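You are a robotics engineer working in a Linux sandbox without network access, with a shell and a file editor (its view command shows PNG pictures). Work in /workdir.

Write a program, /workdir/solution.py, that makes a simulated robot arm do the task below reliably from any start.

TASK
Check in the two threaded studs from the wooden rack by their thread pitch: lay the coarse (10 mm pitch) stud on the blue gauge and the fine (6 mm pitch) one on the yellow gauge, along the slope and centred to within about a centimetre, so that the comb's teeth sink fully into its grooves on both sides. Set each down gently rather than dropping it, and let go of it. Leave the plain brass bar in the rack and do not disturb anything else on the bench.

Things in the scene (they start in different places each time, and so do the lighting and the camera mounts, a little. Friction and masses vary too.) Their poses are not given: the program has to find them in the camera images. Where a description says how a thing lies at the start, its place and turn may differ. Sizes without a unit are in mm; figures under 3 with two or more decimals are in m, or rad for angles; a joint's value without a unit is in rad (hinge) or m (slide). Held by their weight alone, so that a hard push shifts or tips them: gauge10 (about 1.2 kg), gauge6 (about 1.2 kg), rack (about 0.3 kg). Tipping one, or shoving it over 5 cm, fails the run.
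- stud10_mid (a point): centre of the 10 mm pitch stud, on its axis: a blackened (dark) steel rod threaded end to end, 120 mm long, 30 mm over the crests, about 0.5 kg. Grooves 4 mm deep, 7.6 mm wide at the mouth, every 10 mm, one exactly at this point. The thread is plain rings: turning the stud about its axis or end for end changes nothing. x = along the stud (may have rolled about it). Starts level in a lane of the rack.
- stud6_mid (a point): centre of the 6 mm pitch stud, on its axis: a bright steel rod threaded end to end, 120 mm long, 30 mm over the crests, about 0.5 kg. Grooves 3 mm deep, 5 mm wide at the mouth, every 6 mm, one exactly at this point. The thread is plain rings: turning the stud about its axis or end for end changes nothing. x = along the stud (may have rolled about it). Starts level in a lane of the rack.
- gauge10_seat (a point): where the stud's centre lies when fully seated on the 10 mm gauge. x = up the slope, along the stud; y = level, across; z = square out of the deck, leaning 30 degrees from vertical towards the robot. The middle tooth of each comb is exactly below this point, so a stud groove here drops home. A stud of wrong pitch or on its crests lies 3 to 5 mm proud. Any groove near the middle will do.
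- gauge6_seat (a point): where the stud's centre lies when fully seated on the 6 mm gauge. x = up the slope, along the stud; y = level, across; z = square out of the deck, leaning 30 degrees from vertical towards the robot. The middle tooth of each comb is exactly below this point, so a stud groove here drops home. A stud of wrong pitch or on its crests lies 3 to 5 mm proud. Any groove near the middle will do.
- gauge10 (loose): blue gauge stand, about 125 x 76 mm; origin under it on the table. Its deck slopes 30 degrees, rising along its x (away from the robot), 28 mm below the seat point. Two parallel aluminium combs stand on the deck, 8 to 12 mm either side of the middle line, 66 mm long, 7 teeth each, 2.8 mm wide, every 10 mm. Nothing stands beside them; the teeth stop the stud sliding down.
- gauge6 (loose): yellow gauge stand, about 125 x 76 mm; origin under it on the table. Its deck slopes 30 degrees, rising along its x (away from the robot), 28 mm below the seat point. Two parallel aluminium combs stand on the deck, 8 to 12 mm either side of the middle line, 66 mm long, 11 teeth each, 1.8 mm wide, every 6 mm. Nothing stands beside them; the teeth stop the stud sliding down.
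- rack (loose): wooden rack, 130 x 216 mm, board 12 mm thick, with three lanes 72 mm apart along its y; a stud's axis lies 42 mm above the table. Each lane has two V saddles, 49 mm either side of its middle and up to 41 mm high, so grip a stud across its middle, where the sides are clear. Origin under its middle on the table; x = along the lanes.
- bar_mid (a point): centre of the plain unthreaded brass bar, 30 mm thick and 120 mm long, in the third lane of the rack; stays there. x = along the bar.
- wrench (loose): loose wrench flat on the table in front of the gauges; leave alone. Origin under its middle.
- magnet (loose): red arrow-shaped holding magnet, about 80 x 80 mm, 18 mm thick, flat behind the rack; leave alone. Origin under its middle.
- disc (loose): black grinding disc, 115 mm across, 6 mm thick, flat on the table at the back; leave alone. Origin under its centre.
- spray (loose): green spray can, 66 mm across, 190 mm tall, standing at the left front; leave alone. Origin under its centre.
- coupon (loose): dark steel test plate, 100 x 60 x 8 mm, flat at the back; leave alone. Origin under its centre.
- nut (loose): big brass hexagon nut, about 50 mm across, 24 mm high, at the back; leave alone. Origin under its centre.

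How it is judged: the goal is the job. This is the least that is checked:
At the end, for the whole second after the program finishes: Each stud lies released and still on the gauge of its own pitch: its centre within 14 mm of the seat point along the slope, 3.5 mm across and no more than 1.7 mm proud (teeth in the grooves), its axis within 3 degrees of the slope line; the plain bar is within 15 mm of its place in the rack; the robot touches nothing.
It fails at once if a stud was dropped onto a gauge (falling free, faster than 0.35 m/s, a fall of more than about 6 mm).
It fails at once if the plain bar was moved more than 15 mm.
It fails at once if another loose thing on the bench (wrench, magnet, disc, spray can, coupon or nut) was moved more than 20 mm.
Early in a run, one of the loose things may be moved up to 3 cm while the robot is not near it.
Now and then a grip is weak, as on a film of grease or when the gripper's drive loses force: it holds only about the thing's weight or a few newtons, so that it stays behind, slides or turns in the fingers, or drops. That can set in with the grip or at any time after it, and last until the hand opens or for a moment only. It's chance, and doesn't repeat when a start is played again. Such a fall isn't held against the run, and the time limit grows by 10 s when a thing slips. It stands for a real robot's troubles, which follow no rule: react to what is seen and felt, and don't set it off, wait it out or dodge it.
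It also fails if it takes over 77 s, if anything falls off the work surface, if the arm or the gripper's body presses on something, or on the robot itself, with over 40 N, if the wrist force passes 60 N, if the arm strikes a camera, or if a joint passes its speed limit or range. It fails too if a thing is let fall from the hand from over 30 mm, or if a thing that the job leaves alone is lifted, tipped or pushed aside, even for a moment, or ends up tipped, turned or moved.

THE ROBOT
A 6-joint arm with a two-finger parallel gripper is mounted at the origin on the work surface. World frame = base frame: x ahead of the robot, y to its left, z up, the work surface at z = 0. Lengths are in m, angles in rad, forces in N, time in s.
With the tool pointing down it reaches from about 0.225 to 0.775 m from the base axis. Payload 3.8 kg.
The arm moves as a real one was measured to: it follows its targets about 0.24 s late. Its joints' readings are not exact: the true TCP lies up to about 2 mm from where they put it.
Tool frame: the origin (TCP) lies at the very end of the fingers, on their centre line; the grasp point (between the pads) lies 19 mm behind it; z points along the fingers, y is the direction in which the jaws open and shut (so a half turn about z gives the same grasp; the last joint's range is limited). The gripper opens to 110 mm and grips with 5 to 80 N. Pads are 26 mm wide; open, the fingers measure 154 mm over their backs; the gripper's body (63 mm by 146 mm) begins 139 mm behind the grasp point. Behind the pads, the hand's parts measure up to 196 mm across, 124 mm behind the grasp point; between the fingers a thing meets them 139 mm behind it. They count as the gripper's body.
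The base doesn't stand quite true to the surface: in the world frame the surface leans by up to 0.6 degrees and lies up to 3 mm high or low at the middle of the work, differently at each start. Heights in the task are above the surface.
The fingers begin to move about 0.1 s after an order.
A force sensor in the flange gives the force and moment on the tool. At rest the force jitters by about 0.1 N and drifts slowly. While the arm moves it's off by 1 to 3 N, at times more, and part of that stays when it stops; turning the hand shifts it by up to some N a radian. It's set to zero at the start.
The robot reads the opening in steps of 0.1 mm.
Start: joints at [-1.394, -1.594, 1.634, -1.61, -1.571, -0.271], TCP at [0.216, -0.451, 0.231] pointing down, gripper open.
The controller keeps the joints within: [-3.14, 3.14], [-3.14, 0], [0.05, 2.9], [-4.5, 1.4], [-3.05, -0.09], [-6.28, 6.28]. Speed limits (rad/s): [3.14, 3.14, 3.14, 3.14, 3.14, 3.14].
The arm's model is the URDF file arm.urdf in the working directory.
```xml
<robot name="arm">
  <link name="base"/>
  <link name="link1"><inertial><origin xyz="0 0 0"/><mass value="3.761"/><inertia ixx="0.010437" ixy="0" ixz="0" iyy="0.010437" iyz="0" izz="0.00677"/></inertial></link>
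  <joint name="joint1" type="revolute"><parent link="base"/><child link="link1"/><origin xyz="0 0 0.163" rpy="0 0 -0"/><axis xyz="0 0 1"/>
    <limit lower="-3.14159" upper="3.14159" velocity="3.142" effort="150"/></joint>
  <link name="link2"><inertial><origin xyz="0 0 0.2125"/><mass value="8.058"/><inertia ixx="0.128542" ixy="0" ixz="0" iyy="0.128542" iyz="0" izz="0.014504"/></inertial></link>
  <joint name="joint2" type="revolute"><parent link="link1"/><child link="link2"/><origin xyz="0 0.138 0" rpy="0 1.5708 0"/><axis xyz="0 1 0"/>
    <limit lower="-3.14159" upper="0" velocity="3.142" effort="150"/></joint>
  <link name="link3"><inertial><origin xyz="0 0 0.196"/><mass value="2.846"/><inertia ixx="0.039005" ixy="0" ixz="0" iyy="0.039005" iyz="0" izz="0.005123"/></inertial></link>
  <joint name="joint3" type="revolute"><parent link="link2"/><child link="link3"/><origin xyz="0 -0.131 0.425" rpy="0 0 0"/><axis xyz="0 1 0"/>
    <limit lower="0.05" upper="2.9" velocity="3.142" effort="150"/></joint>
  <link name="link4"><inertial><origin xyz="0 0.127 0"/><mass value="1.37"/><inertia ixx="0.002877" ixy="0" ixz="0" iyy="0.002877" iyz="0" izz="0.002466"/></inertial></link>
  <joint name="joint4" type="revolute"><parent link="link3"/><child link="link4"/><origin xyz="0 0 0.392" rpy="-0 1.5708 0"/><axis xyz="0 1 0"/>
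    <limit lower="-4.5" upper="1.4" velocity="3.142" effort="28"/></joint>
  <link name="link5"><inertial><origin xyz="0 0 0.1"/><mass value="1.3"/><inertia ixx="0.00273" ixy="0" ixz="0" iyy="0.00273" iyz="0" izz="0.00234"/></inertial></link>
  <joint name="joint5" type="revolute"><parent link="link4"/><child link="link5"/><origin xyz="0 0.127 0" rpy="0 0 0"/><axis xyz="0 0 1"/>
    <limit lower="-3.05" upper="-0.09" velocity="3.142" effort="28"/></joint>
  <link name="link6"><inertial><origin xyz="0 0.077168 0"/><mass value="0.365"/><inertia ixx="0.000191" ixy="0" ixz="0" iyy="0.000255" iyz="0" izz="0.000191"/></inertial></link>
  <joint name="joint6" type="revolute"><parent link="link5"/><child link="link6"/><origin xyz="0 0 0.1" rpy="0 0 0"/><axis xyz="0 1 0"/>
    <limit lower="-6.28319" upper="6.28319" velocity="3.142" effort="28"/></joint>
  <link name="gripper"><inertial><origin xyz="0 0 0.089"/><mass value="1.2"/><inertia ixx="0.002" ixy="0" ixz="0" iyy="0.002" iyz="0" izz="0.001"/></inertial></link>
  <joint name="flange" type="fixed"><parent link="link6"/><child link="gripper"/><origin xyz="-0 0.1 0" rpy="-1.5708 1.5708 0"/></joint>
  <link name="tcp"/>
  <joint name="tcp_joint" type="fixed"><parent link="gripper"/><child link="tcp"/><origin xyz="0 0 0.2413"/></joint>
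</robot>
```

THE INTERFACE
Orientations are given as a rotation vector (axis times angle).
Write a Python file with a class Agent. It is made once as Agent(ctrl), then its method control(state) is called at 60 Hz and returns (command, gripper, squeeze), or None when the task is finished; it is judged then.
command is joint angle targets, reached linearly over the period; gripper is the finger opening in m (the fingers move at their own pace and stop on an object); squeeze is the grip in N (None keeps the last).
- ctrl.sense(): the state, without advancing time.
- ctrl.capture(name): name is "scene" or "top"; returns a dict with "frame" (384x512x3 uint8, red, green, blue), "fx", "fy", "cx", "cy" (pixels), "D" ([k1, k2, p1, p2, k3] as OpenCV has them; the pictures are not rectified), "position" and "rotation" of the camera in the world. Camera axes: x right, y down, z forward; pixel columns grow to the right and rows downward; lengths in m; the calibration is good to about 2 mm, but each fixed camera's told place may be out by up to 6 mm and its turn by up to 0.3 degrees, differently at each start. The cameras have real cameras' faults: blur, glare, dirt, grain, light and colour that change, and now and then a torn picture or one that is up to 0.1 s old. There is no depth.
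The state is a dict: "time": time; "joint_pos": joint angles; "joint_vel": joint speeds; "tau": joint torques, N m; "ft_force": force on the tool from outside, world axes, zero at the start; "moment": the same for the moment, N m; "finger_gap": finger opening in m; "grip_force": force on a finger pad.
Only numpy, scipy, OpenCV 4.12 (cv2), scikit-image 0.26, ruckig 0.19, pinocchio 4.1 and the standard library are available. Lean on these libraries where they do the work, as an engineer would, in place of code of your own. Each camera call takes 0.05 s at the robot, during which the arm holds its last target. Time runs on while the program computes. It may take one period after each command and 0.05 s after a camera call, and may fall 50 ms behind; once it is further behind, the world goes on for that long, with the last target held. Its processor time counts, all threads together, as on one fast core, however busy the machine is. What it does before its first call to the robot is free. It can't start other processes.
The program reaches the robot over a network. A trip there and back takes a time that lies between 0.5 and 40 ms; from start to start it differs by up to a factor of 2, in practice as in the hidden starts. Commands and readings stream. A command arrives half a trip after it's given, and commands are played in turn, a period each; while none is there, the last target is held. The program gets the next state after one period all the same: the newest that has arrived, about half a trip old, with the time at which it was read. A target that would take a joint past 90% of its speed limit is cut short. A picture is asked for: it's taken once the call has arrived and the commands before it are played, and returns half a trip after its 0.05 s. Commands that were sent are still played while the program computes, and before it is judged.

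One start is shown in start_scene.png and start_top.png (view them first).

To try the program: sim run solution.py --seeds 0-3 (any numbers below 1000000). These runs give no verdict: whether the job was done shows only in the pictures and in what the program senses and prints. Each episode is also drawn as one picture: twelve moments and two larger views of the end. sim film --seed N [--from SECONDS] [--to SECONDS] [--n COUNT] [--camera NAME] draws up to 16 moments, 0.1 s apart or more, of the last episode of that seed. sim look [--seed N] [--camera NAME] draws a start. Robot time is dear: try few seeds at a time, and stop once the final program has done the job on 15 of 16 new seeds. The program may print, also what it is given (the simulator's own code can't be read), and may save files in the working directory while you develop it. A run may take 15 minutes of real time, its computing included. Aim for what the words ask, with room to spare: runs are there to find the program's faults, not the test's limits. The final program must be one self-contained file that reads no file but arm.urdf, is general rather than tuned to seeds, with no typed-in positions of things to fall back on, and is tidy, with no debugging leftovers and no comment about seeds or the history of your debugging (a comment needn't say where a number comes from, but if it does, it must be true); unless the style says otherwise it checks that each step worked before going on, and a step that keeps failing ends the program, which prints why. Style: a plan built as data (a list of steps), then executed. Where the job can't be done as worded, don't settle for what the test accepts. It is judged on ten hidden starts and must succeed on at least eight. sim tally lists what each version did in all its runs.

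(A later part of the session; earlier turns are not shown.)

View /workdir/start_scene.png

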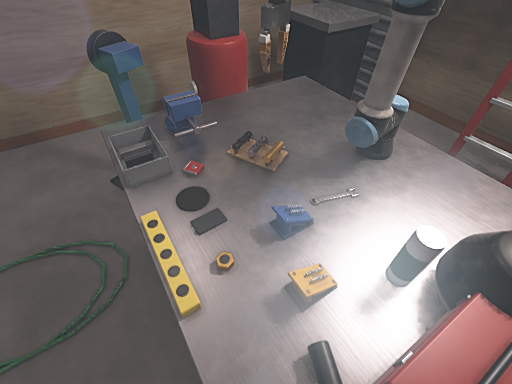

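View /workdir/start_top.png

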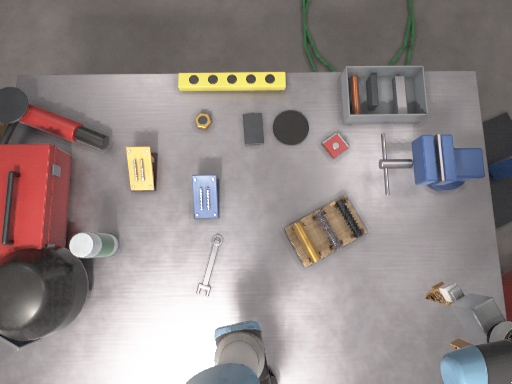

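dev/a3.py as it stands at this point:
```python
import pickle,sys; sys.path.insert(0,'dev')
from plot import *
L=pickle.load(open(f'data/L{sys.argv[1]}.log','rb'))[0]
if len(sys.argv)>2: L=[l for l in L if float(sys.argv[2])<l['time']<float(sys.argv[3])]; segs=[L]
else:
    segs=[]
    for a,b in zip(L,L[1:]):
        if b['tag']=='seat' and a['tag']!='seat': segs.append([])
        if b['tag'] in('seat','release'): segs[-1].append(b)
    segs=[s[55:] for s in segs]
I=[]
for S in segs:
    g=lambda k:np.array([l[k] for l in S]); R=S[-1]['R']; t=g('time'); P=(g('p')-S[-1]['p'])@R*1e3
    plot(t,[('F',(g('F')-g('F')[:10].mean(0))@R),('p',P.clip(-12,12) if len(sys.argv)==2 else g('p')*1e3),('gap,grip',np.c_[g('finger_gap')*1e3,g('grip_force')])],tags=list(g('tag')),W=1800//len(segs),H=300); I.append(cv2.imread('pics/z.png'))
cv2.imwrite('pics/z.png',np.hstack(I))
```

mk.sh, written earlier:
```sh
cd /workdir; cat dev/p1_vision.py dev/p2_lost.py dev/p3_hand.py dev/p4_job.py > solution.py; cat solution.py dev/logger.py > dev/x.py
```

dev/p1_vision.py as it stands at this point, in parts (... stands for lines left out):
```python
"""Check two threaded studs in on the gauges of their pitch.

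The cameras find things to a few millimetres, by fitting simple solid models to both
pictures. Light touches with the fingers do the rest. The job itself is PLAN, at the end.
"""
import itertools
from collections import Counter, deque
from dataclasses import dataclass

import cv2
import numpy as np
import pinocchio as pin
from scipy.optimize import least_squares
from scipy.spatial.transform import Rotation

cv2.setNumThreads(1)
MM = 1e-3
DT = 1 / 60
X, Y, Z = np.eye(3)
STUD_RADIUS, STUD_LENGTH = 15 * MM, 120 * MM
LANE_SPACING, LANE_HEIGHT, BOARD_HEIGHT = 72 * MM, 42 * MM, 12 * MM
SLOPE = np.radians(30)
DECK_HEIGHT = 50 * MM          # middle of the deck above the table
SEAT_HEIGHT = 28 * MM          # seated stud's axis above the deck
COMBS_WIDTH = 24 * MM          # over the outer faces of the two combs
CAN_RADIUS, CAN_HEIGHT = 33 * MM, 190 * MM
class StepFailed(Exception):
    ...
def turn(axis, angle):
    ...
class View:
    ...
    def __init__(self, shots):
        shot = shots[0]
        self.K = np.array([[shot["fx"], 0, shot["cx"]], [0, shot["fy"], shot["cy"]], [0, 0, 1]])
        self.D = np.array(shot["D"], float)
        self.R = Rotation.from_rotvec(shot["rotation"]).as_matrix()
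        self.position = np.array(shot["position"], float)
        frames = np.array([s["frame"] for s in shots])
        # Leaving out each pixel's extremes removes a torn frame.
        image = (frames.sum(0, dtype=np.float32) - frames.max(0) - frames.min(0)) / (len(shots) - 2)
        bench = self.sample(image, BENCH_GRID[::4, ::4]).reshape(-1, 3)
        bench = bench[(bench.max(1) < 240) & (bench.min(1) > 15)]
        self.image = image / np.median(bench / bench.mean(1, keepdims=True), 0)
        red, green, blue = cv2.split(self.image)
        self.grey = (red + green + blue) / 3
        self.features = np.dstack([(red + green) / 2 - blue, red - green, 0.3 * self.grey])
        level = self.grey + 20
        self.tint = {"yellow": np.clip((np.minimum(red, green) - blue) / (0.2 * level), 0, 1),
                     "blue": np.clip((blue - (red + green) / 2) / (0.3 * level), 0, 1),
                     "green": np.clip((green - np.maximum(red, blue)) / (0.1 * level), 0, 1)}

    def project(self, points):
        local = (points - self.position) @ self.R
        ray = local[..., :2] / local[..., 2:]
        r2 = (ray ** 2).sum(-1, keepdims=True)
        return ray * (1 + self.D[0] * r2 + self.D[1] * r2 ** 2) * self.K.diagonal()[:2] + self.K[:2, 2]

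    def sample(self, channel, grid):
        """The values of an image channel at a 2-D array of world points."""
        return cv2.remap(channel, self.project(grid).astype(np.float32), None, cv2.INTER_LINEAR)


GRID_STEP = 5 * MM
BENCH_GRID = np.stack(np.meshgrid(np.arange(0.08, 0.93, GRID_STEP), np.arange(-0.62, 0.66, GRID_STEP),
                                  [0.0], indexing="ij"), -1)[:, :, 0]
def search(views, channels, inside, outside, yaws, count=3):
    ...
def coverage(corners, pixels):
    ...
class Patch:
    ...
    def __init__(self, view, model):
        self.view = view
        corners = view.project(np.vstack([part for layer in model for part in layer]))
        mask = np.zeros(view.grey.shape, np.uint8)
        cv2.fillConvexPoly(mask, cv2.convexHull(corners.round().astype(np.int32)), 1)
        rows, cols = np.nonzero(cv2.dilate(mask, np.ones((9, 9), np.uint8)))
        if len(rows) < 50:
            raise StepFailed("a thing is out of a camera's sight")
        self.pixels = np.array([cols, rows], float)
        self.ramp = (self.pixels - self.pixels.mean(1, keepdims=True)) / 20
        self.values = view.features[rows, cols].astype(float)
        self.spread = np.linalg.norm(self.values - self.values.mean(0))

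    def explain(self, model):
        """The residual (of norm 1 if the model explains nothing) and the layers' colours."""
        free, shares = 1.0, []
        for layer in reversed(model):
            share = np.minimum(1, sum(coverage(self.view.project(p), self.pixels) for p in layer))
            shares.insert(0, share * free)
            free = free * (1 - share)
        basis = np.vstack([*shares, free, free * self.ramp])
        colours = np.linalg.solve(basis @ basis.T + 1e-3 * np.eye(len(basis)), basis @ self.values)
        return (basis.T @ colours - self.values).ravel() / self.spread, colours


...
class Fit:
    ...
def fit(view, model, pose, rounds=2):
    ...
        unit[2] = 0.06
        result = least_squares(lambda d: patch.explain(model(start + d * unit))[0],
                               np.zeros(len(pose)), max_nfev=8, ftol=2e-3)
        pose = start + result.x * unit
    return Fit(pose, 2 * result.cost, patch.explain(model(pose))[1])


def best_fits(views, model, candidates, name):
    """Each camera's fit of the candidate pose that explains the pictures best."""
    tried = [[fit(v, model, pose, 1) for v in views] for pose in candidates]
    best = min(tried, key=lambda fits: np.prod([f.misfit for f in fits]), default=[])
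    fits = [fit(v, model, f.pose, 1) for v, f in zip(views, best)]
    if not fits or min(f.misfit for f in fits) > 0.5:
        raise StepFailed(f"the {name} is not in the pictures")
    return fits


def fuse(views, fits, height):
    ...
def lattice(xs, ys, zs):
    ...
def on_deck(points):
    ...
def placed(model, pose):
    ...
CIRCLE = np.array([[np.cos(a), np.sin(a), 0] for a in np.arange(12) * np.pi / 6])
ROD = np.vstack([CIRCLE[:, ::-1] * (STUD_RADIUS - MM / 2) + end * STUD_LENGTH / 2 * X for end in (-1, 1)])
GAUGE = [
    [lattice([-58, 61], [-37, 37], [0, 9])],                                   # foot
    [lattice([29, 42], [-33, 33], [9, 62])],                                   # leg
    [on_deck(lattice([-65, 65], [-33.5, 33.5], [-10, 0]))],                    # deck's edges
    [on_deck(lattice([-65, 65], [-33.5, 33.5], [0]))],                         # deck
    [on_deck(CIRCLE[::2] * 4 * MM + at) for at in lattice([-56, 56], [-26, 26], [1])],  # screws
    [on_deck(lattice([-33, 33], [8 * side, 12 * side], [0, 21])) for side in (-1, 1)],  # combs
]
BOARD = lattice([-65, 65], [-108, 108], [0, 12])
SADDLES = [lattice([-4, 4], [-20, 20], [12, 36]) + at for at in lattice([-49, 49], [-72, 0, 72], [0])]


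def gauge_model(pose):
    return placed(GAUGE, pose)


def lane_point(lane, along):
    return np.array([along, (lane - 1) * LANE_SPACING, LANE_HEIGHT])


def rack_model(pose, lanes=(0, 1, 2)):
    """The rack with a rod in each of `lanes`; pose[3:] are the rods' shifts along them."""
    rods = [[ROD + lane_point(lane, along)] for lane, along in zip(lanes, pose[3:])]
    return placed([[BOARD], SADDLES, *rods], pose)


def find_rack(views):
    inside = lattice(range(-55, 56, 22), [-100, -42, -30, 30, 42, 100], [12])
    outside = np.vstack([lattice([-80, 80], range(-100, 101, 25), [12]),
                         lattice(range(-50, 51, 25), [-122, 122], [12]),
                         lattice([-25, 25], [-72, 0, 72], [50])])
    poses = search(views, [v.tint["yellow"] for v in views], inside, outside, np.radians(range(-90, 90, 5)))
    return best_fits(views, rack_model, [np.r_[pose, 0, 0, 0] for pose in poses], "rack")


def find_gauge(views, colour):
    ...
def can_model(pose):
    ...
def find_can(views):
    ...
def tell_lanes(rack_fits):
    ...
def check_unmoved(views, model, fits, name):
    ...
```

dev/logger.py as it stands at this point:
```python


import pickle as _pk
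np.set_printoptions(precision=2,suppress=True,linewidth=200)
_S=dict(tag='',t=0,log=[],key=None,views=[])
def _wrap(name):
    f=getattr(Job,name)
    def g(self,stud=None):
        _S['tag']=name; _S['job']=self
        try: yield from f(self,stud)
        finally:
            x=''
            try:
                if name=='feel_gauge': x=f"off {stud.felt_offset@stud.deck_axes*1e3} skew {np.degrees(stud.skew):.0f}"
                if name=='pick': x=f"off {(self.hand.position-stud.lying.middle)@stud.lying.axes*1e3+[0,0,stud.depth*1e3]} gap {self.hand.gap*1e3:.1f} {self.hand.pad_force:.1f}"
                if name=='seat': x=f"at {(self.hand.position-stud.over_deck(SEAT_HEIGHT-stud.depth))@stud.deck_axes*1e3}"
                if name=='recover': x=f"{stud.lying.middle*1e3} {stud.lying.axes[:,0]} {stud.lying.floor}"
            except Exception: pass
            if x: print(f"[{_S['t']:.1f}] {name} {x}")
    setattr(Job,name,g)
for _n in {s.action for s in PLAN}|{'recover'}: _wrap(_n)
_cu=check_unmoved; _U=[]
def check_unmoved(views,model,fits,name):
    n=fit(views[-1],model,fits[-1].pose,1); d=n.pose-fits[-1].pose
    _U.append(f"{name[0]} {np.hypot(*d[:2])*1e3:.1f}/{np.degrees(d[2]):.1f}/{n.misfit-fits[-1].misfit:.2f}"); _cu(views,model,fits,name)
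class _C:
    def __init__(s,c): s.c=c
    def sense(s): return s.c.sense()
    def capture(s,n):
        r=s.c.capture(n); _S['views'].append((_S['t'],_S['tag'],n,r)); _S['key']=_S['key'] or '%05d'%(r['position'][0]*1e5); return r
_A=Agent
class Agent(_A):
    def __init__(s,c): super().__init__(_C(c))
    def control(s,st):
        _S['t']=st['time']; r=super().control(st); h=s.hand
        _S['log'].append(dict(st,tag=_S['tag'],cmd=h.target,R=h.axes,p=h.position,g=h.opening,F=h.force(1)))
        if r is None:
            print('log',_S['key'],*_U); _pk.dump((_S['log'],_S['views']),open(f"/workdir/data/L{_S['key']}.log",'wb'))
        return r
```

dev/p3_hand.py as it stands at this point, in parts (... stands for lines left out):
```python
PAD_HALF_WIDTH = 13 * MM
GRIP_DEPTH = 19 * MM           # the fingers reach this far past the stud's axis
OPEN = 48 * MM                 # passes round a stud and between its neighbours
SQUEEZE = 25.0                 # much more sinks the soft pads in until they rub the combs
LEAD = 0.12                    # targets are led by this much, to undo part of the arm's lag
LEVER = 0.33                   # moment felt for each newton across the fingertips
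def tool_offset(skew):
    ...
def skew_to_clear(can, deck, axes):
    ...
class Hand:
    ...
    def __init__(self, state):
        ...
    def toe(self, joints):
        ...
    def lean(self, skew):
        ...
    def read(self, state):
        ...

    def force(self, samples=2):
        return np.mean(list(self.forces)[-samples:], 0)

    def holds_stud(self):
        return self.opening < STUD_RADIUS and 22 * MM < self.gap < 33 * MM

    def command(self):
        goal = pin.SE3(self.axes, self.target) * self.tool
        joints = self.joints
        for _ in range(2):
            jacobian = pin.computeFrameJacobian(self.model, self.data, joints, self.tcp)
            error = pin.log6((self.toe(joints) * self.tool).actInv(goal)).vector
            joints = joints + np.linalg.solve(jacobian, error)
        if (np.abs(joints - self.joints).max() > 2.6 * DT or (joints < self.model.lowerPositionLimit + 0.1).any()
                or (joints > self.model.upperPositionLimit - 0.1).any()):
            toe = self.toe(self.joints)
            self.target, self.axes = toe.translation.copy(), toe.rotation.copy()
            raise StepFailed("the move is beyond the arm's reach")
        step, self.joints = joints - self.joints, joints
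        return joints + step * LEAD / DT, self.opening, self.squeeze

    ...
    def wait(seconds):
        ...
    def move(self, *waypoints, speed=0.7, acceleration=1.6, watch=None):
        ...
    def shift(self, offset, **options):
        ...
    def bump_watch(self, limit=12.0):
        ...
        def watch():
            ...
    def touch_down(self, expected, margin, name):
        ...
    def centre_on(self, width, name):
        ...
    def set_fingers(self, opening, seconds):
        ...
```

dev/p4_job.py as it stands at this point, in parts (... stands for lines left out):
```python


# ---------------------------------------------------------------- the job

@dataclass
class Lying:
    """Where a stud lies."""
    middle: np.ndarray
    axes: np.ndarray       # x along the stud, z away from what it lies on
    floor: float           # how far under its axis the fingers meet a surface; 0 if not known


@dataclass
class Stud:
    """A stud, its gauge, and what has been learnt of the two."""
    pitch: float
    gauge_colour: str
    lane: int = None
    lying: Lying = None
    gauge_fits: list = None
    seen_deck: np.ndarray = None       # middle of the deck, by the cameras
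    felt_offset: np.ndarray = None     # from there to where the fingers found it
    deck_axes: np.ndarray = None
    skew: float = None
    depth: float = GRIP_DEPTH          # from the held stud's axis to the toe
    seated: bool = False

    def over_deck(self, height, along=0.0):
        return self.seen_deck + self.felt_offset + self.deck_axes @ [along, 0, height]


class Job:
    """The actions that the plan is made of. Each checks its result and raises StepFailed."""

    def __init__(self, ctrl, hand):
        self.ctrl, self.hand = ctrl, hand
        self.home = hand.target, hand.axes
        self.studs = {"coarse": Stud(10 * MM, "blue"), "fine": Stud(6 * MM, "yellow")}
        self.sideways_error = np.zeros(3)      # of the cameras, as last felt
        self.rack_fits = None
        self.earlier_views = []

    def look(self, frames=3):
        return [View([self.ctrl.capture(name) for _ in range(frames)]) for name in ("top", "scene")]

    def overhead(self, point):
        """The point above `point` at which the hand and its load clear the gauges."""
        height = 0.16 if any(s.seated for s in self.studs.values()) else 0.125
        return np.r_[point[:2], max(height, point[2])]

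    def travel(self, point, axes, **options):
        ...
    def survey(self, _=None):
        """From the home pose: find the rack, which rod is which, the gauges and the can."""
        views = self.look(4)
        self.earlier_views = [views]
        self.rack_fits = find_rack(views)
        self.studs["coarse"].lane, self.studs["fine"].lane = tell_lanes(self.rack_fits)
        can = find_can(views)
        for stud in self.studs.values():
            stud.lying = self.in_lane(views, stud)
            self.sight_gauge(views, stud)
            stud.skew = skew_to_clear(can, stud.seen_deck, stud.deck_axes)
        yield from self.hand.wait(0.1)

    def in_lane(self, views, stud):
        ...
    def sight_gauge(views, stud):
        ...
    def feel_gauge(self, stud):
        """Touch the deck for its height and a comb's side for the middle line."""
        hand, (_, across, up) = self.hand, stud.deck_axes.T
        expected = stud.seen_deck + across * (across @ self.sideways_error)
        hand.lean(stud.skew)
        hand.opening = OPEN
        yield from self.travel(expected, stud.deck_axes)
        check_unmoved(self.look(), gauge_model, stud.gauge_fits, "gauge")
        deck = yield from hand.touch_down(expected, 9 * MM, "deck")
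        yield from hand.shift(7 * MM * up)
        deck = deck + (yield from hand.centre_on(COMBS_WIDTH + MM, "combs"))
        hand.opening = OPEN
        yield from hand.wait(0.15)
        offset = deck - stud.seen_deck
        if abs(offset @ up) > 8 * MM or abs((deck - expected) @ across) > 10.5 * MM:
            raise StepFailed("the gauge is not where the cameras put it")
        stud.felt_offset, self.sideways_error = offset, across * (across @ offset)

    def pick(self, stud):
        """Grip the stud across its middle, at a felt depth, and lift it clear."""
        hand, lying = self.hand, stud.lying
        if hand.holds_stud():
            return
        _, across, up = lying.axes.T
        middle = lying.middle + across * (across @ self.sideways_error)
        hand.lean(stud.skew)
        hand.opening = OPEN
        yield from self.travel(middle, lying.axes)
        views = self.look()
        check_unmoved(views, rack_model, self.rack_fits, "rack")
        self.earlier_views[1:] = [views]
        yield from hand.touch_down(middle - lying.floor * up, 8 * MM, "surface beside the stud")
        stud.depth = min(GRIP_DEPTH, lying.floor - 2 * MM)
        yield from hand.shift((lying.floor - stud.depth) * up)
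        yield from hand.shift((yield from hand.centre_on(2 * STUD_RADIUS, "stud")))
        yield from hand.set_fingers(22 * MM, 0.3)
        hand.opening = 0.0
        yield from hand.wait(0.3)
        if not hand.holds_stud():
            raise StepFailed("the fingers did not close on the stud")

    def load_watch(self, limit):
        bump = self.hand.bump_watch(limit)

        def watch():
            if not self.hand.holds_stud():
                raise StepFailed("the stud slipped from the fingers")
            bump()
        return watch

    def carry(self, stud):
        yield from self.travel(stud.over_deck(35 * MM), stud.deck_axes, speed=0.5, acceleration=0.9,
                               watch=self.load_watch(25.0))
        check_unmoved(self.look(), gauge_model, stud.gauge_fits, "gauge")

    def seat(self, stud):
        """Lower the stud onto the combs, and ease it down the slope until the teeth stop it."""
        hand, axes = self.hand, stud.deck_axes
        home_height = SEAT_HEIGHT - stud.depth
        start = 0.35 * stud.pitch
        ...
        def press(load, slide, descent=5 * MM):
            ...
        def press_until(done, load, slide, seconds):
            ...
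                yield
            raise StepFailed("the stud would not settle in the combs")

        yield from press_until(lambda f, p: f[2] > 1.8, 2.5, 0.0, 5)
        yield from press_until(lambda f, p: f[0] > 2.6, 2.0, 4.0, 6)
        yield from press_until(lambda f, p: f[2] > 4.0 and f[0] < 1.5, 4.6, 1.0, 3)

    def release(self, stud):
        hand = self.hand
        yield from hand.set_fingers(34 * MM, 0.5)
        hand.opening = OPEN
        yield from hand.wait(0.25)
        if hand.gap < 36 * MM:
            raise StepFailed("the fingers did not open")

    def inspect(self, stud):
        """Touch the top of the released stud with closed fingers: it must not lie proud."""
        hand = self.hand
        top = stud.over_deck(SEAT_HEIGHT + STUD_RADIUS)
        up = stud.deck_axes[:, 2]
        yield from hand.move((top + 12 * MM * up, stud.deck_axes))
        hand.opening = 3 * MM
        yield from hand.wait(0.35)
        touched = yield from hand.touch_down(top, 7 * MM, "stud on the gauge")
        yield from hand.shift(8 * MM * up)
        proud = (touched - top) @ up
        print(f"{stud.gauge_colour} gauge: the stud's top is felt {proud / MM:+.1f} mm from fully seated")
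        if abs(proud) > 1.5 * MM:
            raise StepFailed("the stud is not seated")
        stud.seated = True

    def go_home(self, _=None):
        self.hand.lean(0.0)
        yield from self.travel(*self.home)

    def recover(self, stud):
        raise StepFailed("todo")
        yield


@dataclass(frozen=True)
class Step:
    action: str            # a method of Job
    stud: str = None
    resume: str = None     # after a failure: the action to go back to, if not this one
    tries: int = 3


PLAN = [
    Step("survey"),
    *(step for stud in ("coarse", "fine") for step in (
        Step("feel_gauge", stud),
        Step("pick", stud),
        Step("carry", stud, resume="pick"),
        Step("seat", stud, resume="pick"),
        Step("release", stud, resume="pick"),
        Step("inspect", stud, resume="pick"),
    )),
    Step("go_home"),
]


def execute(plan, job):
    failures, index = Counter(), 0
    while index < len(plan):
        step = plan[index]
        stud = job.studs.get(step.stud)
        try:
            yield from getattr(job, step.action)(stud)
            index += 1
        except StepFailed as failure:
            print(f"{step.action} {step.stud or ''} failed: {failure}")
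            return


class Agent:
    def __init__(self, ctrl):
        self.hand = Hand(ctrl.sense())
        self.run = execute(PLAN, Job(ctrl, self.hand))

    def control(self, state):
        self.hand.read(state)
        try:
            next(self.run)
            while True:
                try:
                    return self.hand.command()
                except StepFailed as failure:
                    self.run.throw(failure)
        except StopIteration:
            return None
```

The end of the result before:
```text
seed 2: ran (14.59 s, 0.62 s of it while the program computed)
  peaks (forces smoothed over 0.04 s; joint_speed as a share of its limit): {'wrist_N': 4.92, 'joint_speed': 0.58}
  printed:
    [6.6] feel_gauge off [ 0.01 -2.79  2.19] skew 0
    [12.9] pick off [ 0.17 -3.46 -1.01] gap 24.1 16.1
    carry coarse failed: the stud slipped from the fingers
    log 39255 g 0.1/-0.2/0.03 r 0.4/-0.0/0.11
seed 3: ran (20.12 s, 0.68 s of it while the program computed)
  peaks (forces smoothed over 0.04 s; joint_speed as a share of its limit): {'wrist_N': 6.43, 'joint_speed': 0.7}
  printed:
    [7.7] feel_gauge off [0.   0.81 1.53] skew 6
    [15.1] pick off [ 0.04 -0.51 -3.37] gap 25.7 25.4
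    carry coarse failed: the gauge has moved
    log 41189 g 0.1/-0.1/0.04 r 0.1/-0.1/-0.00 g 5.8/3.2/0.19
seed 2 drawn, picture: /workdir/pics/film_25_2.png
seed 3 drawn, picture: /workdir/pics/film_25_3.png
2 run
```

```bash
cd /workdir; python3 dev/a3.py 39255 9 15; cat > dev/a4.py <<'E'
import pickle,sys,numpy as np,cv2
V=pickle.load(open(f'data/L{sys.argv[1]}.log','rb'))[1]
D={}
for t,tag,n,r in V: D.setdefault((t,tag),{})[n]=r['frame']
K=list(D)[-int(sys.argv[2]):]; print(K)
cv2.imwrite('pics/v.png',np.vstack([np.hstack([cv2.resize(D[k][n][50:350,60:470],None,fx=2.2,fy=2.2,interpolation=2) for n in D[k]]) for k in K])[:,:,::-1])
E
python3 dev/a4.py 41189 2; python3 -c "
import pickle
for k in (39255,41189):
  L=pickle.load(open(f'data/L{k}.log','rb'))[0]; i=max(j for j,l in enumerate(L) if l['tag']=='pick')
  print([(round(l['finger_gap']*1e3,1),round(l['grip_force'],1)) for l in L[i-25:i+10]])"
```

View /workdir/pics/z.png

View /workdir/pics/v.png

```text
[(10.075, 'pick'), (18.475, 'carry')]
[(31.7, 0.0), (31.2, 0.0), (30.8, 0.1), (30.3, 0.2), (29.7, 0.5), (29.2, 0.8), (28.5, 1.5), (27.9, 2.8), (27.4, 5.4), (26.8, 10.6), (26.3, 18.1), (26.0, 25.4), (26.0, 25.1), (26.0, 25.1), (26.0, 25.1), (26.0, 25.1), (26.0, 25.1), (26.0, 25.1), (23.7, 22.6), (23.8, 18.4), (23.9, 17.1), (24.0, 16.6), (24.1, 16.3), (24.1, 16.2), (24.1, 16.1), (24.1, 16.1), (24.1, 16.1), (24.1, 16.1), (24.1, 16.1), (24.1, 16.1), (24.1, 16.1), (24.1, 16.1), (24.1, 16.1), (24.1, 16.1), (24.1, 16.0)]
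[(32.8, 0.0), (32.3, 0.0), (31.8, 0.0), (31.2, 0.0), (30.6, 0.1), (29.9, 0.3), (29.3, 0.6), (28.6, 1.3), (27.9, 2.6), (27.4, 5.2), (26.7, 10.9), (26.2, 19.1), (25.7, 25.5), (25.7, 25.4), (25.7, 25.4), (25.7, 25.4), (25.7, 25.4), (25.7, 25.4), (25.7, 25.4), (25.7, 25.4), (25.7, 25.4), (25.7, 25.4), (25.7, 25.4), (25.7, 25.4), (25.7, 25.4), (25.7, 25.4), (25.7, 25.4), (25.7, 25.4), (25.7, 25.4), (25.7, 25.4), (25.7, 25.4), (25.7, 25.4), (25.7, 25.4), (25.7, 25.4), (25.7, 25.4)]
```

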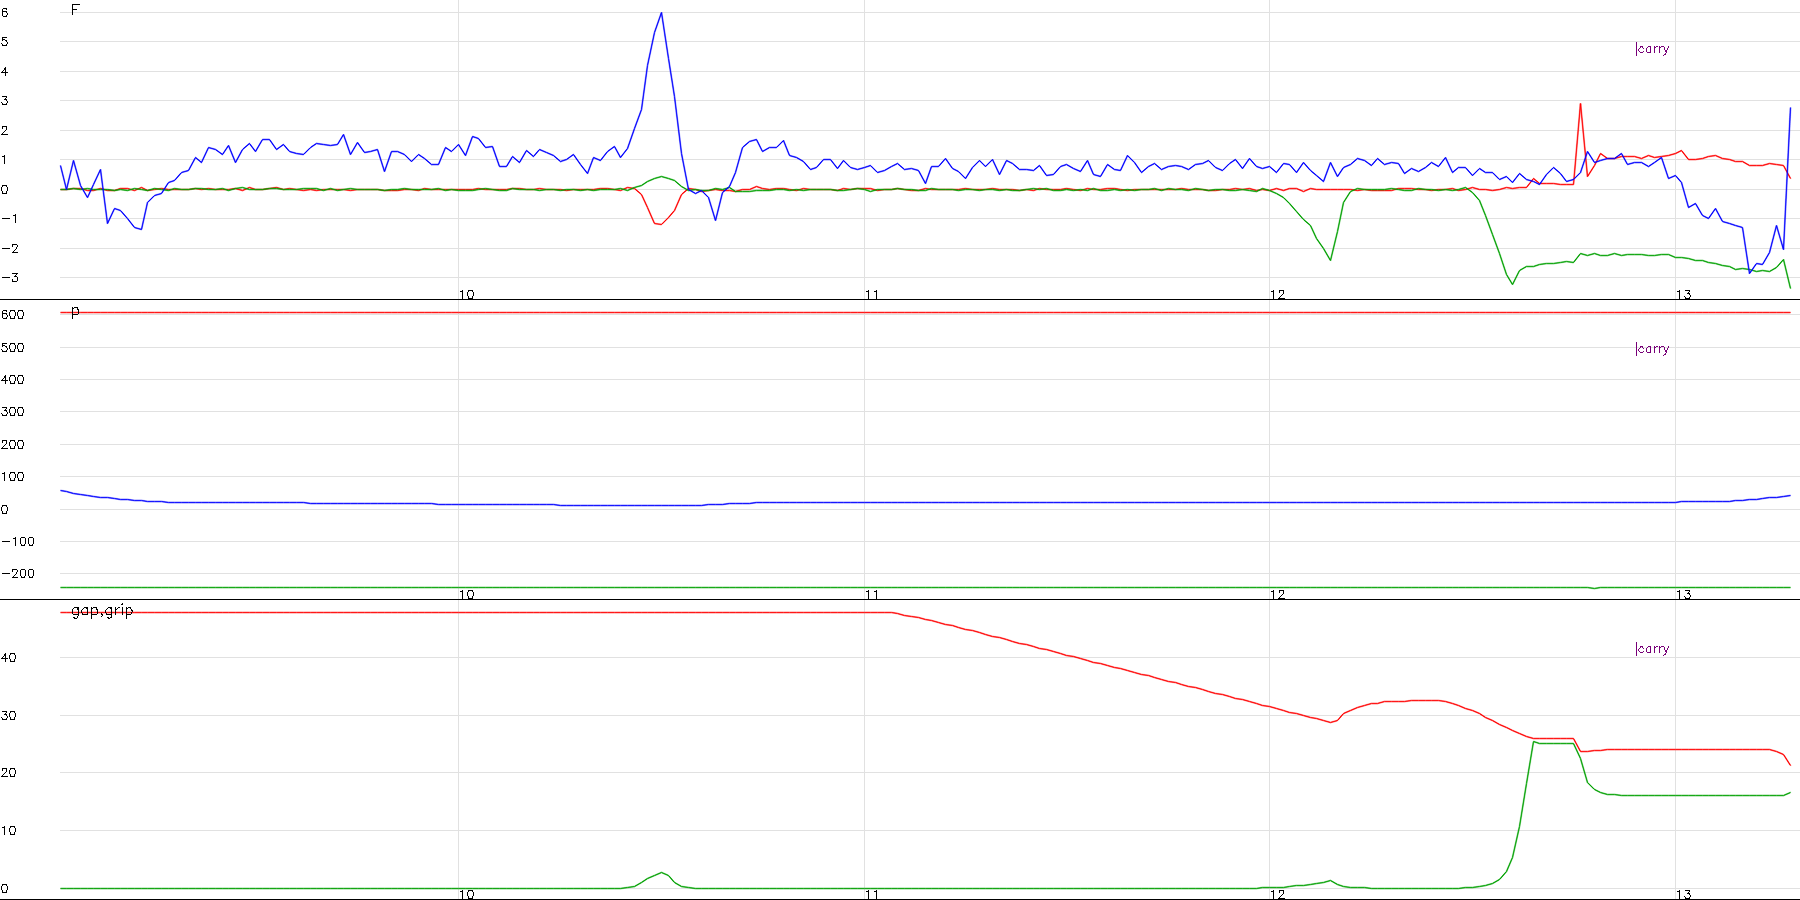

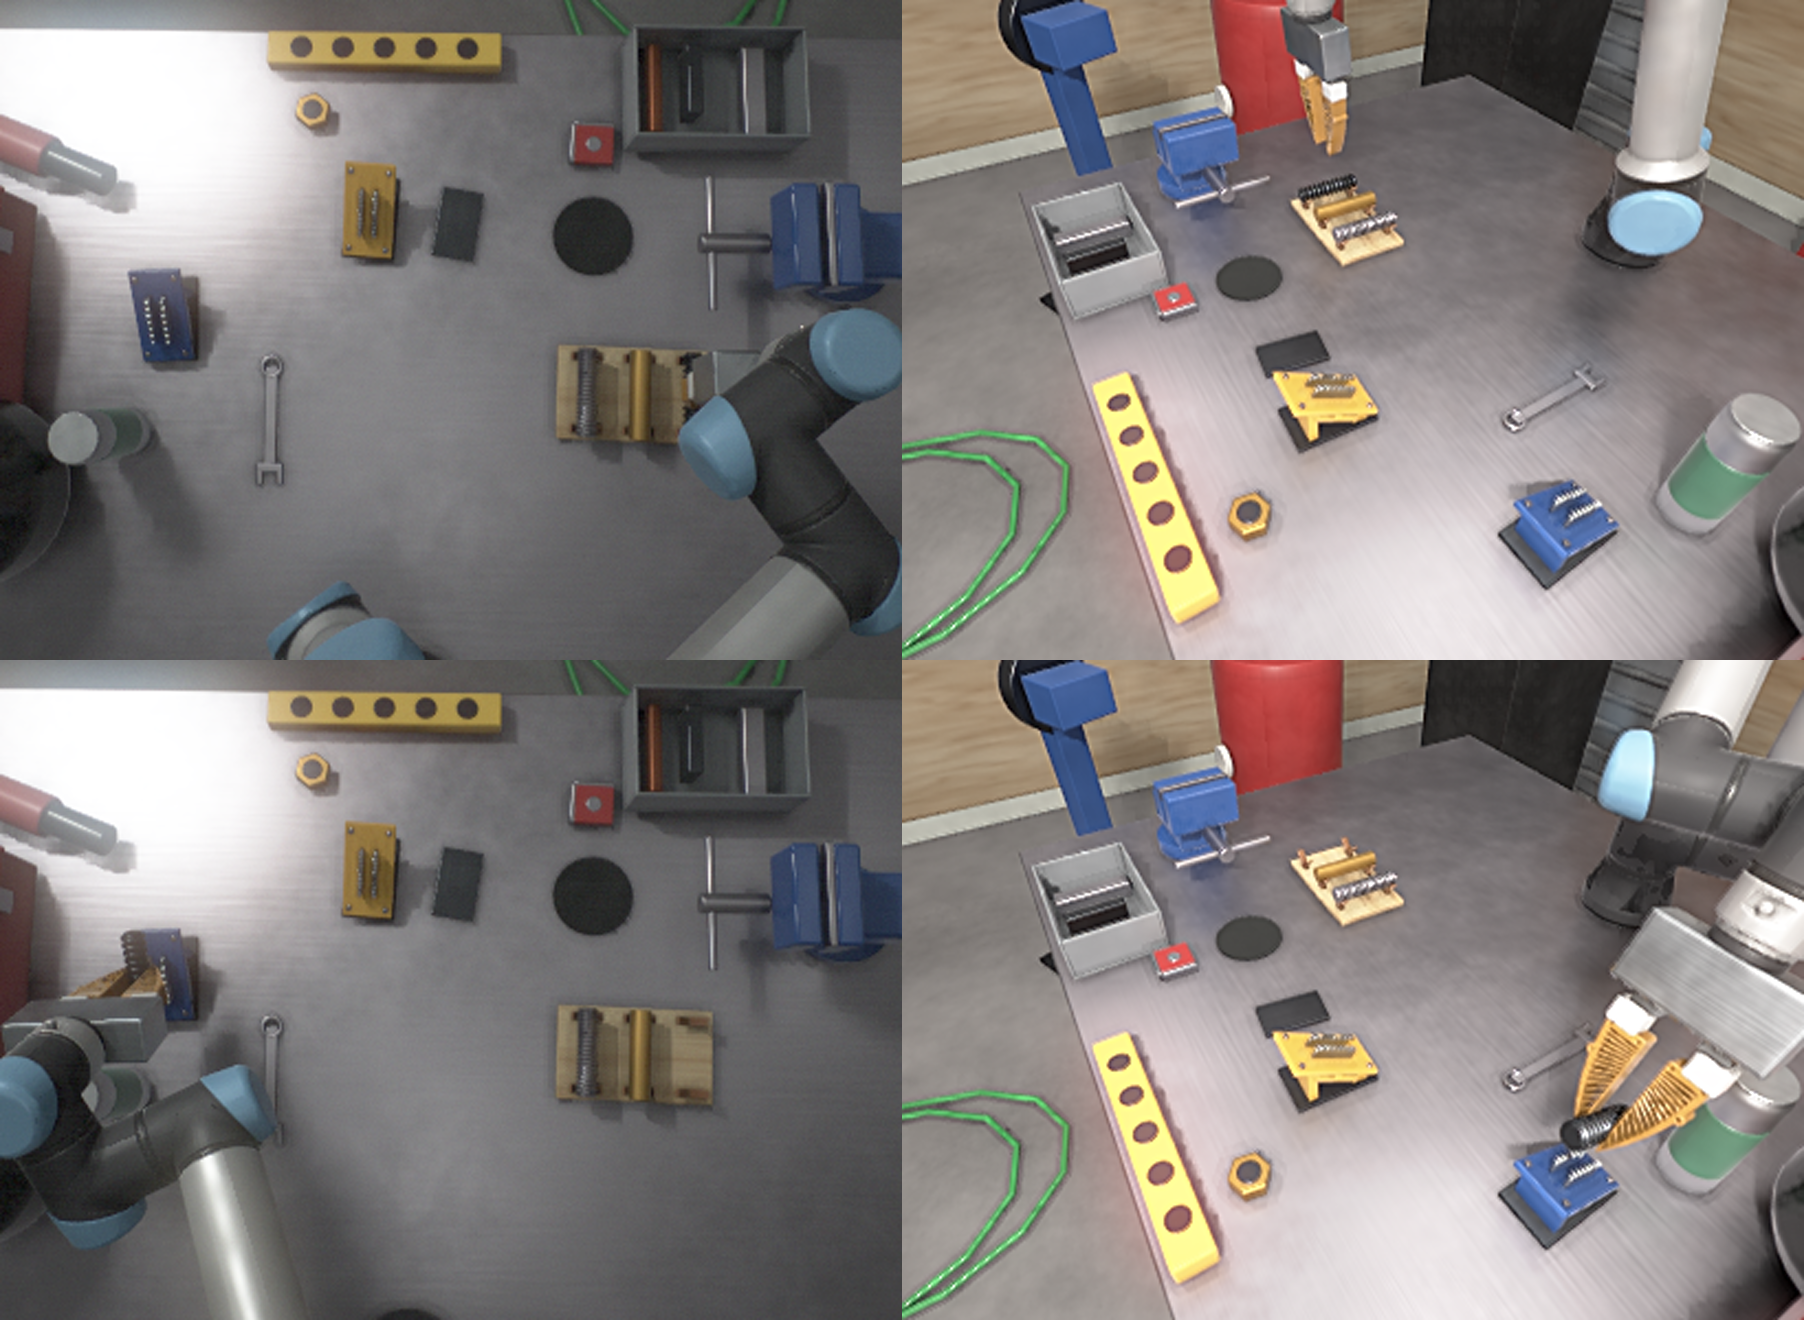

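```bash
cd /workdir; cat > dev/ed.py <<'E'
class F:
    def __init__(s,p): s.p=p; s.s=open(p).read()
    def __enter__(s): return s
    def __exit__(s,e,*a):
        if not e: open(s.p,'w').write(s.s)
    def r(s,a,b): assert s.s.count(a)==1,(s.s.count(a),a); s.s=s.s.replace(a,b)
    def between(s,a,b,new):
        i=s.s.index(a); j=s.s.index(b,i) if b else len(s.s); s.s=s.s[:i]+new+s.s[j:]
E
cat > dev/p2_lost.py <<'E'


def new_steel(view, earlier, lane):
    """For each pixel, from 0 to 1: it is colourless, and in `lane` or unlike all earlier pictures."""
    evidence = 1.0
    for old in earlier:
        ratio = np.log((view.grey + 15) / (old.grey + 15))
        coarse = cv2.medianBlur(cv2.resize(ratio, None, fx=1 / 8, fy=1 / 8, interpolation=cv2.INTER_AREA), 5)
        lighting = cv2.resize(coarse, ratio.shape[::-1])
        change = np.abs(ratio - lighting) / 0.3 + np.abs(view.coloured - old.coloured)
        evidence = np.minimum(evidence, cv2.GaussianBlur(change, (0, 0), 0.8))
    return np.maximum(evidence, view.mask(lane)) * (1 - view.coloured)


def rod_axes(yaw, climb):
    return turn(Z, yaw) @ turn(Y, -climb)


def find_stray_stud(views, earlier, lane):
    """Middle and axes of a stud that has come to lie anywhere since the `earlier` pairs of views."""
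    evidence = [new_steel(view, olds, lane) for view, olds in zip(views, zip(*earlier))]
    inside = lattice(range(-50, 51, 10), [-7, 7], [0])
    outside = np.vstack([lattice(range(-50, 51, 20), [-30, 30], [0]), lattice([-78, 78], [-7, 7], [0])])
    unit = np.array([4 * MM] * 3 + [0.06] * 2)

    def refine(start):
        windows = [np.nonzero(v.mask(lattice([-90, 90], [-40, 40], [-30, 30]) @ rod_axes(*start[3:]).T + start[:3]))
                   for v in views]
        seen = np.concatenate([e[w] for e, w in zip(evidence, windows)])

        def drawn(change):
            pose = start + change * unit
            rod = ROD @ rod_axes(*pose[3:]).T + pose[:3]
            return np.concatenate([coverage(v.project(rod), np.array(w[::-1])) for v, w in zip(views, windows)])

        change = least_squares(lambda d: drawn(d) - seen, np.zeros(5), max_nfev=15).x
        shape = drawn(change)
        return (shape @ seen) / shape.sum() - 0.5 * seen[shape < 0.5].mean(), start + change * unit

    found = [refine(np.r_[pose[:2], z, pose[2], 0]) for z in np.array([20, 40, 70]) * MM
             for pose in search(views, evidence, inside + z * Z, outside + z * Z,
                                np.radians(range(-90, 90, 10)), count=2)]
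    score, pose = max(found, key=lambda f: f[0], default=(0, None))
    if score < 0.35:
        raise StepFailed("the stud is nowhere to be seen within reach")
    return pose[:3], rod_axes(*pose[3:])
E
cat > /tmp/e.py <<'E'
import sys; sys.path.insert(0,'dev')
from ed import F
with F('dev/p1_vision.py') as f:
    f.r("import itertools\n","import copy\nimport itertools\n")
    f.r("from dataclasses import dataclass\n","from dataclasses import dataclass\nfrom functools import partial\n")
    f.r('''(0.1 * level), 0, 1)}
''','''(0.1 * level), 0, 1)}
        self.coloured = np.clip(1.5 * np.maximum(self.tint["yellow"], self.tint["blue"]) - 0.5, 0, 1)
        self.hidden = np.zeros(self.grey.shape, np.uint8)      # pixels that fits must leave out
''')
    f.r('''    def sample(self''','''    def mask(self, points):
        """1 at the pixels within the outline of the world points, else 0."""
        outline = cv2.convexHull(self.project(points).round().astype(np.int32))
        return cv2.fillConvexPoly(np.zeros(self.grey.shape, np.uint8), outline, 1)

    def sample(self''')
    f.between("        corners = view.project(np.vstack","        if len(rows)",'''        mask = view.mask(np.vstack([part for layer in model for part in layer]))
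        rows, cols = np.nonzero(cv2.dilate(mask, np.ones((9, 9), np.uint8)) > view.hidden)
''')
    f.r("free, shares = 1.0, []","free, shares = np.ones(len(self.values)), []")
    f.between("def rack_model","def find_rack",'''def rack_model(pose, empty=()):
    """The rack with a rod in each lane that is not `empty`; pose[3:] are their shifts along the lanes."""
    rods = [[] if lane in empty else [ROD + lane_point(lane, along)] for lane, along in enumerate(pose[3:])]
    return placed([[BOARD], SADDLES, *rods], pose)


''')
    f.r("def lane_point",'''def loaded_gauge_model(pose):
    """A gauge with its stud, which lies pose[3] up the slope from the seat point."""
    return placed([*GAUGE, [on_deck(ROD + [pose[3], 0, SEAT_HEIGHT])]], pose)


def lane_point''')
    f.r("def find_rack(views):","def find_rack(views, model=rack_model):")
    f.r("best_fits(views, rack_model,","best_fits(views, model,")
    f.between("def check_unmoved",None,'''def unmoved(view, model, before):
    """Whether the view still shows a thing where an earlier fit from the same camera put it."""
    now = fit(view, model, before.pose, 1)
    change = now.pose - before.pose
    return np.hypot(*change[:2]) < 3 * MM and abs(change[2]) < np.radians(2) and now.misfit < before.misfit + 0.3
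''')
with F('dev/p3_hand.py') as f:
    f.r('''    def command(self):''','''    def grip_is_firm(self):
        return self.holds_stud() and self.pad_force > 0.8 * self.squeeze

    def command(self):''')
with F('dev/p4_job.py') as f:
    f.between("    def look(self","    def overhead",'''    def look(self, cameras=("top", "scene"), frames=3):
        return [View([self.ctrl.capture(name) for _ in range(frames)]) for name in cameras]

    def rack_now(self):
        return partial(rack_model, empty=[s.lane for s in self.studs.values() if not s.in_rack])

    def check_gauge(self, stud):
        """With the hand overhead: the side camera must still show the gauge where it was."""
        side, = self.look(["scene"])
        load = lattice([-65, 65], [-28, 28], [-5, 100])
        side.hidden = side.mask(load @ self.hand.axes.T + self.hand.target)
        if not unmoved(side, gauge_model, stud.gauge_fits[1]):
            raise StepFailed("the gauge has moved")

''')
    f.r("self.look(4)","self.look(frames=4)")
    f.r("    seated: bool = False","    in_rack: bool = True\n    seated: bool = False")
    f.s=f.s.replace('check_unmoved(self.look(), gauge_model, stud.gauge_fits, "gauge")','self.check_gauge(stud)')
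    f.between("    def pick(","    def load_watch",'''    def pick(self, stud):
        """Grip the stud across its middle, centred and at a depth found by touch."""
        hand, lying = self.hand, stud.lying
        hand.lean(stud.skew)
        if hand.holds_stud():
            return
        _, across, up = lying.axes.T
        hand.opening = OPEN
        yield from self.travel(lying.middle, lying.axes)
        middle = lying.middle
        if stud.in_rack:
            middle = middle + across * (across @ self.sideways_error)
            views = self.look()
            if not unmoved(views[1], self.rack_now(), self.rack_fits[1]):
                raise StepFailed("the rack has moved")
            self.earlier_views[1:] = [views]
        if lying.floor:
            yield from hand.touch_down(middle - lying.floor * up, 9 * MM, "surface beside the stud")
            stud.depth = min(GRIP_DEPTH, lying.floor - 1.5 * MM)
            yield from hand.shift((lying.floor - stud.depth) * up)
        else:
            stud.depth = STUD_RADIUS - 3 * MM
            yield from hand.move((middle + 25 * MM * up, lying.axes), watch=hand.bump_watch())
            yield from hand.move((middle - stud.depth * up, lying.axes), speed=0.05, watch=hand.bump_watch(7.0))
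        yield from hand.shift((yield from hand.centre_on(2 * STUD_RADIUS - MM / 2, "stud")))
        for _ in range(3):
            yield from hand.set_fingers(22 * MM, 0.3)
            hand.opening = 0.0
            yield from hand.wait(0.25)
            if hand.grip_is_firm():
                return
            print(f"the grip is weak ({hand.pad_force:.0f} N): gripping again")
            yield from hand.set_fingers(38 * MM, 0.4)
            yield from hand.wait(0.2)
        raise StepFailed("the fingers got no firm grip on the stud")

''')
    f.between("    def seat(","    def release",'''    def press(self, stud, rest, load, slide, done, seconds):
        """Press the stud on with `load` and down the slope with `slide`, giving way sideways.

        Returns whether done(force on the stud in the deck's axes) came true in time.
        """
        hand, axes = self.hand, stud.deck_axes
        watch = self.load_watch(20.0)
        for _ in range(round(seconds / DT)):
            force = (hand.force(3) - rest) @ axes
            if done(force):
                return True
            proud = stud.proud(hand.target)
            if proud < -8 * MM:
                raise StepFailed("the stud did not meet the combs")
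            velocity = np.clip((force - [slide, 0, load]) * [1.2, 0.6, 1.2], [-3.5, -2, -5], [3, 2, 3])
            if force[2] < 0.8:
                velocity[2] = -20 if proud > 7 * MM and not slide else -5
            hand.target = hand.target + axes @ velocity * MM * DT
            yield
            watch()
        return False

    def seat(self, stud):
        """Lower the stud onto the combs, ease it down the slope until the teeth stop it, and unload it."""
        hand = self.hand
        above = stud.over_deck(SEAT_HEIGHT - stud.depth + 24 * MM, along=0.35 * stud.pitch)
        yield from hand.move((above, stud.deck_axes), acceleration=0.7, watch=self.load_watch(15.0))
        yield from hand.wait(0.35)
        press = partial(self.press, stud, hand.force(10))
        if not (yield from press(2.5, 0.0, lambda force: force[2] > 1.8, 6.0)):
            raise StepFailed("the stud did not come to rest on the combs")
        for loose in (False, True):
            if loose:      # The stud has shifted in the fingers: let it turn flat onto the combs.
                hand.squeeze = LOOSE_SQUEEZE
                yield from press(7.0, 1.0, lambda force: force[2] > 6.3, 4.0)
            yield from press(2.0, 4.0, lambda force: force[0] > max(2.6, force[2]), 5.0)
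            yield from press(4.8, 1.0, lambda force: force[2] > 4.0 and force[0] < 1.6, 1.5)
            if stud.proud(hand.position) < SEAT_TOLERANCE:
                break

''')
    f.r('''[along, 0, height]
''','''[along, 0, height]

    def proud(self, toe):
        """How far above its seat the held stud is when the toe is at `toe`."""
        return (toe - self.over_deck(SEAT_HEIGHT - self.depth)) @ self.deck_axes[:, 2]
''')
    f.r('''0.5)
        hand.opening = OPEN
''','''0.5)
        hand.opening, hand.squeeze = OPEN, SQUEEZE
''')
    f.r("abs(proud) > 1.5 * MM","abs(proud) > SEAT_TOLERANCE")
    f.r("@dataclass\nclass Lying","SEAT_TOLERANCE = 1.5 * MM\nCENTRE_TOLERANCE = 11 * MM\n\n\n@dataclass\nclass Lying")
    f.between("    def go_home","class Agent",'''    def go_home(self, _=None):
        self.hand.lean(0.0)
        yield from self.travel(*self.home)

    def confirm(self, stud):
        """From the home pose: the cameras must show the stud centred on its gauge."""
        fits = [fit(view, loaded_gauge_model, np.r_[before.pose, 0])
                for view, before in zip(self.look(), stud.gauge_fits)]
        along = np.average([f.pose[3] for f in fits], weights=[f.misfit ** -2 for f in fits])
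        best = min(fits, key=lambda f: f.misfit)
        stud_tint, deck_tint = np.abs(best.colours[[len(GAUGE), 3], 0])
        print(f"{stud.gauge_colour} gauge: the stud is seen {along / MM:+.1f} mm from the centre")
        if abs(along) > CENTRE_TOLERANCE or stud_tint > 0.6 * deck_tint:
            stud.seated = False
            raise StepFailed("the stud does not lie centred on its gauge")
        yield

    def recover(self, stud):
        """Back away to the home pose and find everything again."""
        hand = self.hand
        hand.target, hand.squeeze = hand.position, SQUEEZE
        yield from hand.wait(0.3)
        if stud is None:
            return
        if not hand.holds_stud():
            hand.opening = OPEN
        yield from hand.shift(30 * MM * hand.axes[:, 2], acceleration=0.7)
        yield from self.go_home()
        views = self.look(frames=4)
        on_gauge = False
        if not hand.holds_stud():
            on_gauge = self.relocate(views, stud)
        if not on_gauge and not any(map(partial(unmoved, model=gauge_model), views, stud.gauge_fits)):
            self.sight_gauge(views, stud)
            if not hand.holds_stud() and stud.felt_offset is None:
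                stud.skew = skew_to_clear(find_can(views), stud.seen_deck, stud.deck_axes)

    def aligned(self, views, stud):
        """Copies of the views, their cameras shifted so that both put the gauge where it is."""
        views = [copy.copy(view) for view in views]
        for view, seen in zip(views, stud.gauge_fits):
            view.position = view.position + np.r_[(stud.seen_deck + self.sideways_error)[:2] - seen.pose[:2], 0]
        return views

    def relocate(self, views, stud):
        """Find the stud in its lane, on its gauge or elsewhere; return whether it is on its gauge."""
        stud.in_rack = True
        fits = find_rack(views, self.rack_now())
        if all(lane_is_filled(f, stud.lane) for f in fits):
            self.rack_fits = fits
            stud.lying = self.in_lane(views, stud)
            return False
        stud.in_rack = False
        lane = self.in_lane(views, stud)
        middle, axes = find_stray_stud(self.aligned(views, stud), self.earlier_views,
                                       ROD @ lane.axes.T + lane.middle + self.sideways_error)
        if stud.felt_offset is not None:
            along, *aside = (middle - stud.over_deck(SEAT_HEIGHT)) @ stud.deck_axes
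            if abs(along) < 35 * MM and np.hypot(*aside) < 10 * MM and abs(axes[:, 0] @ stud.deck_axes[:, 0]) > 0.96:
                stud.lying = Lying(stud.over_deck(SEAT_HEIGHT, along), stud.deck_axes, SEAT_HEIGHT)
                return True
        if middle[2] < STUD_RADIUS + 6 * MM:
            level = turn(Z, np.arctan2(axes[1, 0], axes[0, 0]))
            stud.lying = Lying(np.r_[middle[:2], STUD_RADIUS], level, STUD_RADIUS)
        else:
            stud.lying = Lying(middle, axes, 0.0)
        return False


# ---------------------------------------------------------------- the plan

@dataclass(frozen=True)
class Step:
    action: str                # a method of Job
    stud: str = None
    resume: str = None         # after a failure, the action to go back to, if not this one
    once_seated: bool = False  # whether the step is still done when its stud is seated
    tries: int = 3


PLAN = [
    Step("survey"),
    *(step for stud in ("coarse", "fine") for step in (
        Step("feel_gauge", stud),
        Step("pick", stud),
        Step("carry", stud, resume="pick"),
        Step("seat", stud, resume="pick"),
        Step("release", stud, resume="pick"),
        Step("inspect", stud, resume="pick"),
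    )),
    Step("go_home"),
    Step("confirm", "coarse", resume="pick", once_seated=True),
    Step("confirm", "fine", resume="pick", once_seated=True),
]


def execute(plan, job):
    """Run the steps in turn. After a failure, recover and resume; stop if a step keeps failing."""
    places = {(step.action, step.stud): index for index, step in enumerate(plan)}
    failures, index = Counter(), 0
    while index < len(plan):
        step = plan[index]
        stud = job.studs.get(step.stud)
        name = f"{step.action} ({step.stud} stud)" if stud else step.action
        try:
            if step.once_seated or not (stud and stud.seated):
                yield from getattr(job, step.action)(stud)
            index += 1
            continue
        except StepFailed as failure:
            print(f"{name} failed: {failure}")
        failures[step] += 1
        if failures[step] == step.tries:
            print(f"Stopping: {name} failed {step.tries} times.")
            return
        try:
            yield from job.recover(stud)
        except StepFailed as failure:
            print(f"Stopping: could not recover, as {failure}.")
            return
        index = places[step.resume or step.action, step.stud]
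    print("Done: both studs are seated on their gauges.")


''')
    f.r("any(map(partial(unmoved, model=gauge_model), views, stud.gauge_fits))","any(unmoved(v, gauge_model, f) for v, f in zip(views, stud.gauge_fits))")
with F('dev/p1_vision.py') as f:
    f.r("def unmoved",'''def lane_is_filled(rack_fit, lane):
    """Whether a steel rod lies on both saddles of the lane, so that no wood shows there."""
    return rack_fit.colours[2 + lane, 0] < 0.35 * rack_fit.colours[0, 0] and abs(rack_fit.pose[3 + lane]) < 12 * MM


def unmoved''')
with F('dev/logger.py') as f:
    f.between("_cu=","class _C",'''_cu=unmoved; _U=[]
def unmoved(view,model,b):
    n=fit(view,model,b.pose,1); d=n.pose-b.pose
    _U.append(f"{'g' if len(d)==3 else 'r'} {np.hypot(*d[:2])*1e3:.1f}/{np.degrees(d[2]):.1f}/{n.misfit-b.misfit:.2f}"); return _cu(view,model,b)
''')
with F('dev/p3_hand.py') as f:
    f.r("LEAD = ","LOOSE_SQUEEZE = 5.0            # lets a stud that rests on the combs turn in the fingers\nLEAD = ")
E
python3 /tmp/e.py && sh dev/mk.sh && sim run dev/x.py --seeds 2-3
```

```text
seed 2: ran (57.35 s, 1.48 s of it while the program computed)
  peaks (forces smoothed over 0.04 s; joint_speed as a share of its limit): {'wrist_N': 6.96, 'joint_speed': 0.69}
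  printed:
    [6.4] feel_gauge off [ 0.01 -2.9   2.19] skew 0
    [12.8] pick off [ 0.01 -3.58 -1.13] gap 26.0 25.1
    [18.5] seat at [ 3.04 -0.06  6.25]
    blue gauge: the stud's top is felt -1.1 mm from fully seated
    feel_gauge (fine stud) failed: the gauge has moved
    [25.8] recover [ 590.47 -310.06   41.97] [ 0.96 -0.27  0.  ] 0.030000000000000002
    [33.0] feel_gauge off [ 0.   -2.78  3.03] skew 0
    [40.1] pick off [ 0.05 -3.43 -1.93] gap 23.4 25.3
    [49.7] seat at [-4.79  0.18  0.82]
    yellow gauge: the stud's top is felt -1.0 mm from fully seated
    blue gauge: the stud is seen -0.2 mm from the centre
    yellow gauge: the stud is seen -8.4 mm from the centre
    Done: both studs are seated on their gauges.
    log 39255 g 0.1/-0.2/0.01 r 0.5/-0.0/0.12 g 0.3/-0.4/0.01 g 9.2/3.3/0.46 g 13.7/-3.4/0.45 g 9.0/3.1/0.46 g 0.0/0.1/-0.00 r 0.1/-0.0/-0.01 g 0.3/0.1/0.01
seed 3: ran (59.97 s, 0.86 s of it while the program computed)
  peaks (forces smoothed over 0.04 s; joint_speed as a share of its limit): {'wrist_N': 6.59, 'joint_speed': 0.75}
  printed:
    [7.4] feel_gauge off [0.01 0.81 1.53] skew 6
    [14.8] pick off [ 0.05 -0.57 -3.42] gap 25.7 25.4
    carry (coarse stud) failed: the gauge has moved
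    [21.6] recover [ 415.04 -380.73   40.63] [ 1.   -0.03  0.  ] 0.030000000000000002
    [21.6] pick off [-196.14  -76.35  208.96] gap 25.7 25.4
    [30.3] seat at [ 0.05  0.18 -0.69]
    blue gauge: the stud's top is felt -1.3 mm from fully seated
    [39.0] feel_gauge off [0.   0.81 2.53] skew 0
    [45.7] pick off [ 0.04 -0.56 -2.58] gap 25.7 25.1
    [52.5] seat at [ 0.41 -0.31 -0.55]
    yellow gauge: the stud's top is felt -1.1 mm from fully seated
    blue gauge: the stud is seen -4.0 mm from the centre
    yellow gauge: the stud is seen -3.9 mm from the centre
    Done: both studs are seated on their gauges.
    log 41189 g 0.1/-0.0/-0.02 r 0.1/-0.1/-0.00 g 7.4/2.1/0.14 g 18.4/0.2/-0.08 g 8.3/2.3/0.16 g 0.3/-0.1/0.01 g 0.1/-0.1/-0.01 r 0.4/0.1/0.06 g 0.4/-0.1/-0.00
seed 2 drawn, picture: /workdir/pics/film_27_2.png
seed 3 drawn, picture: /workdir/pics/film_27_3.png
2 run
```

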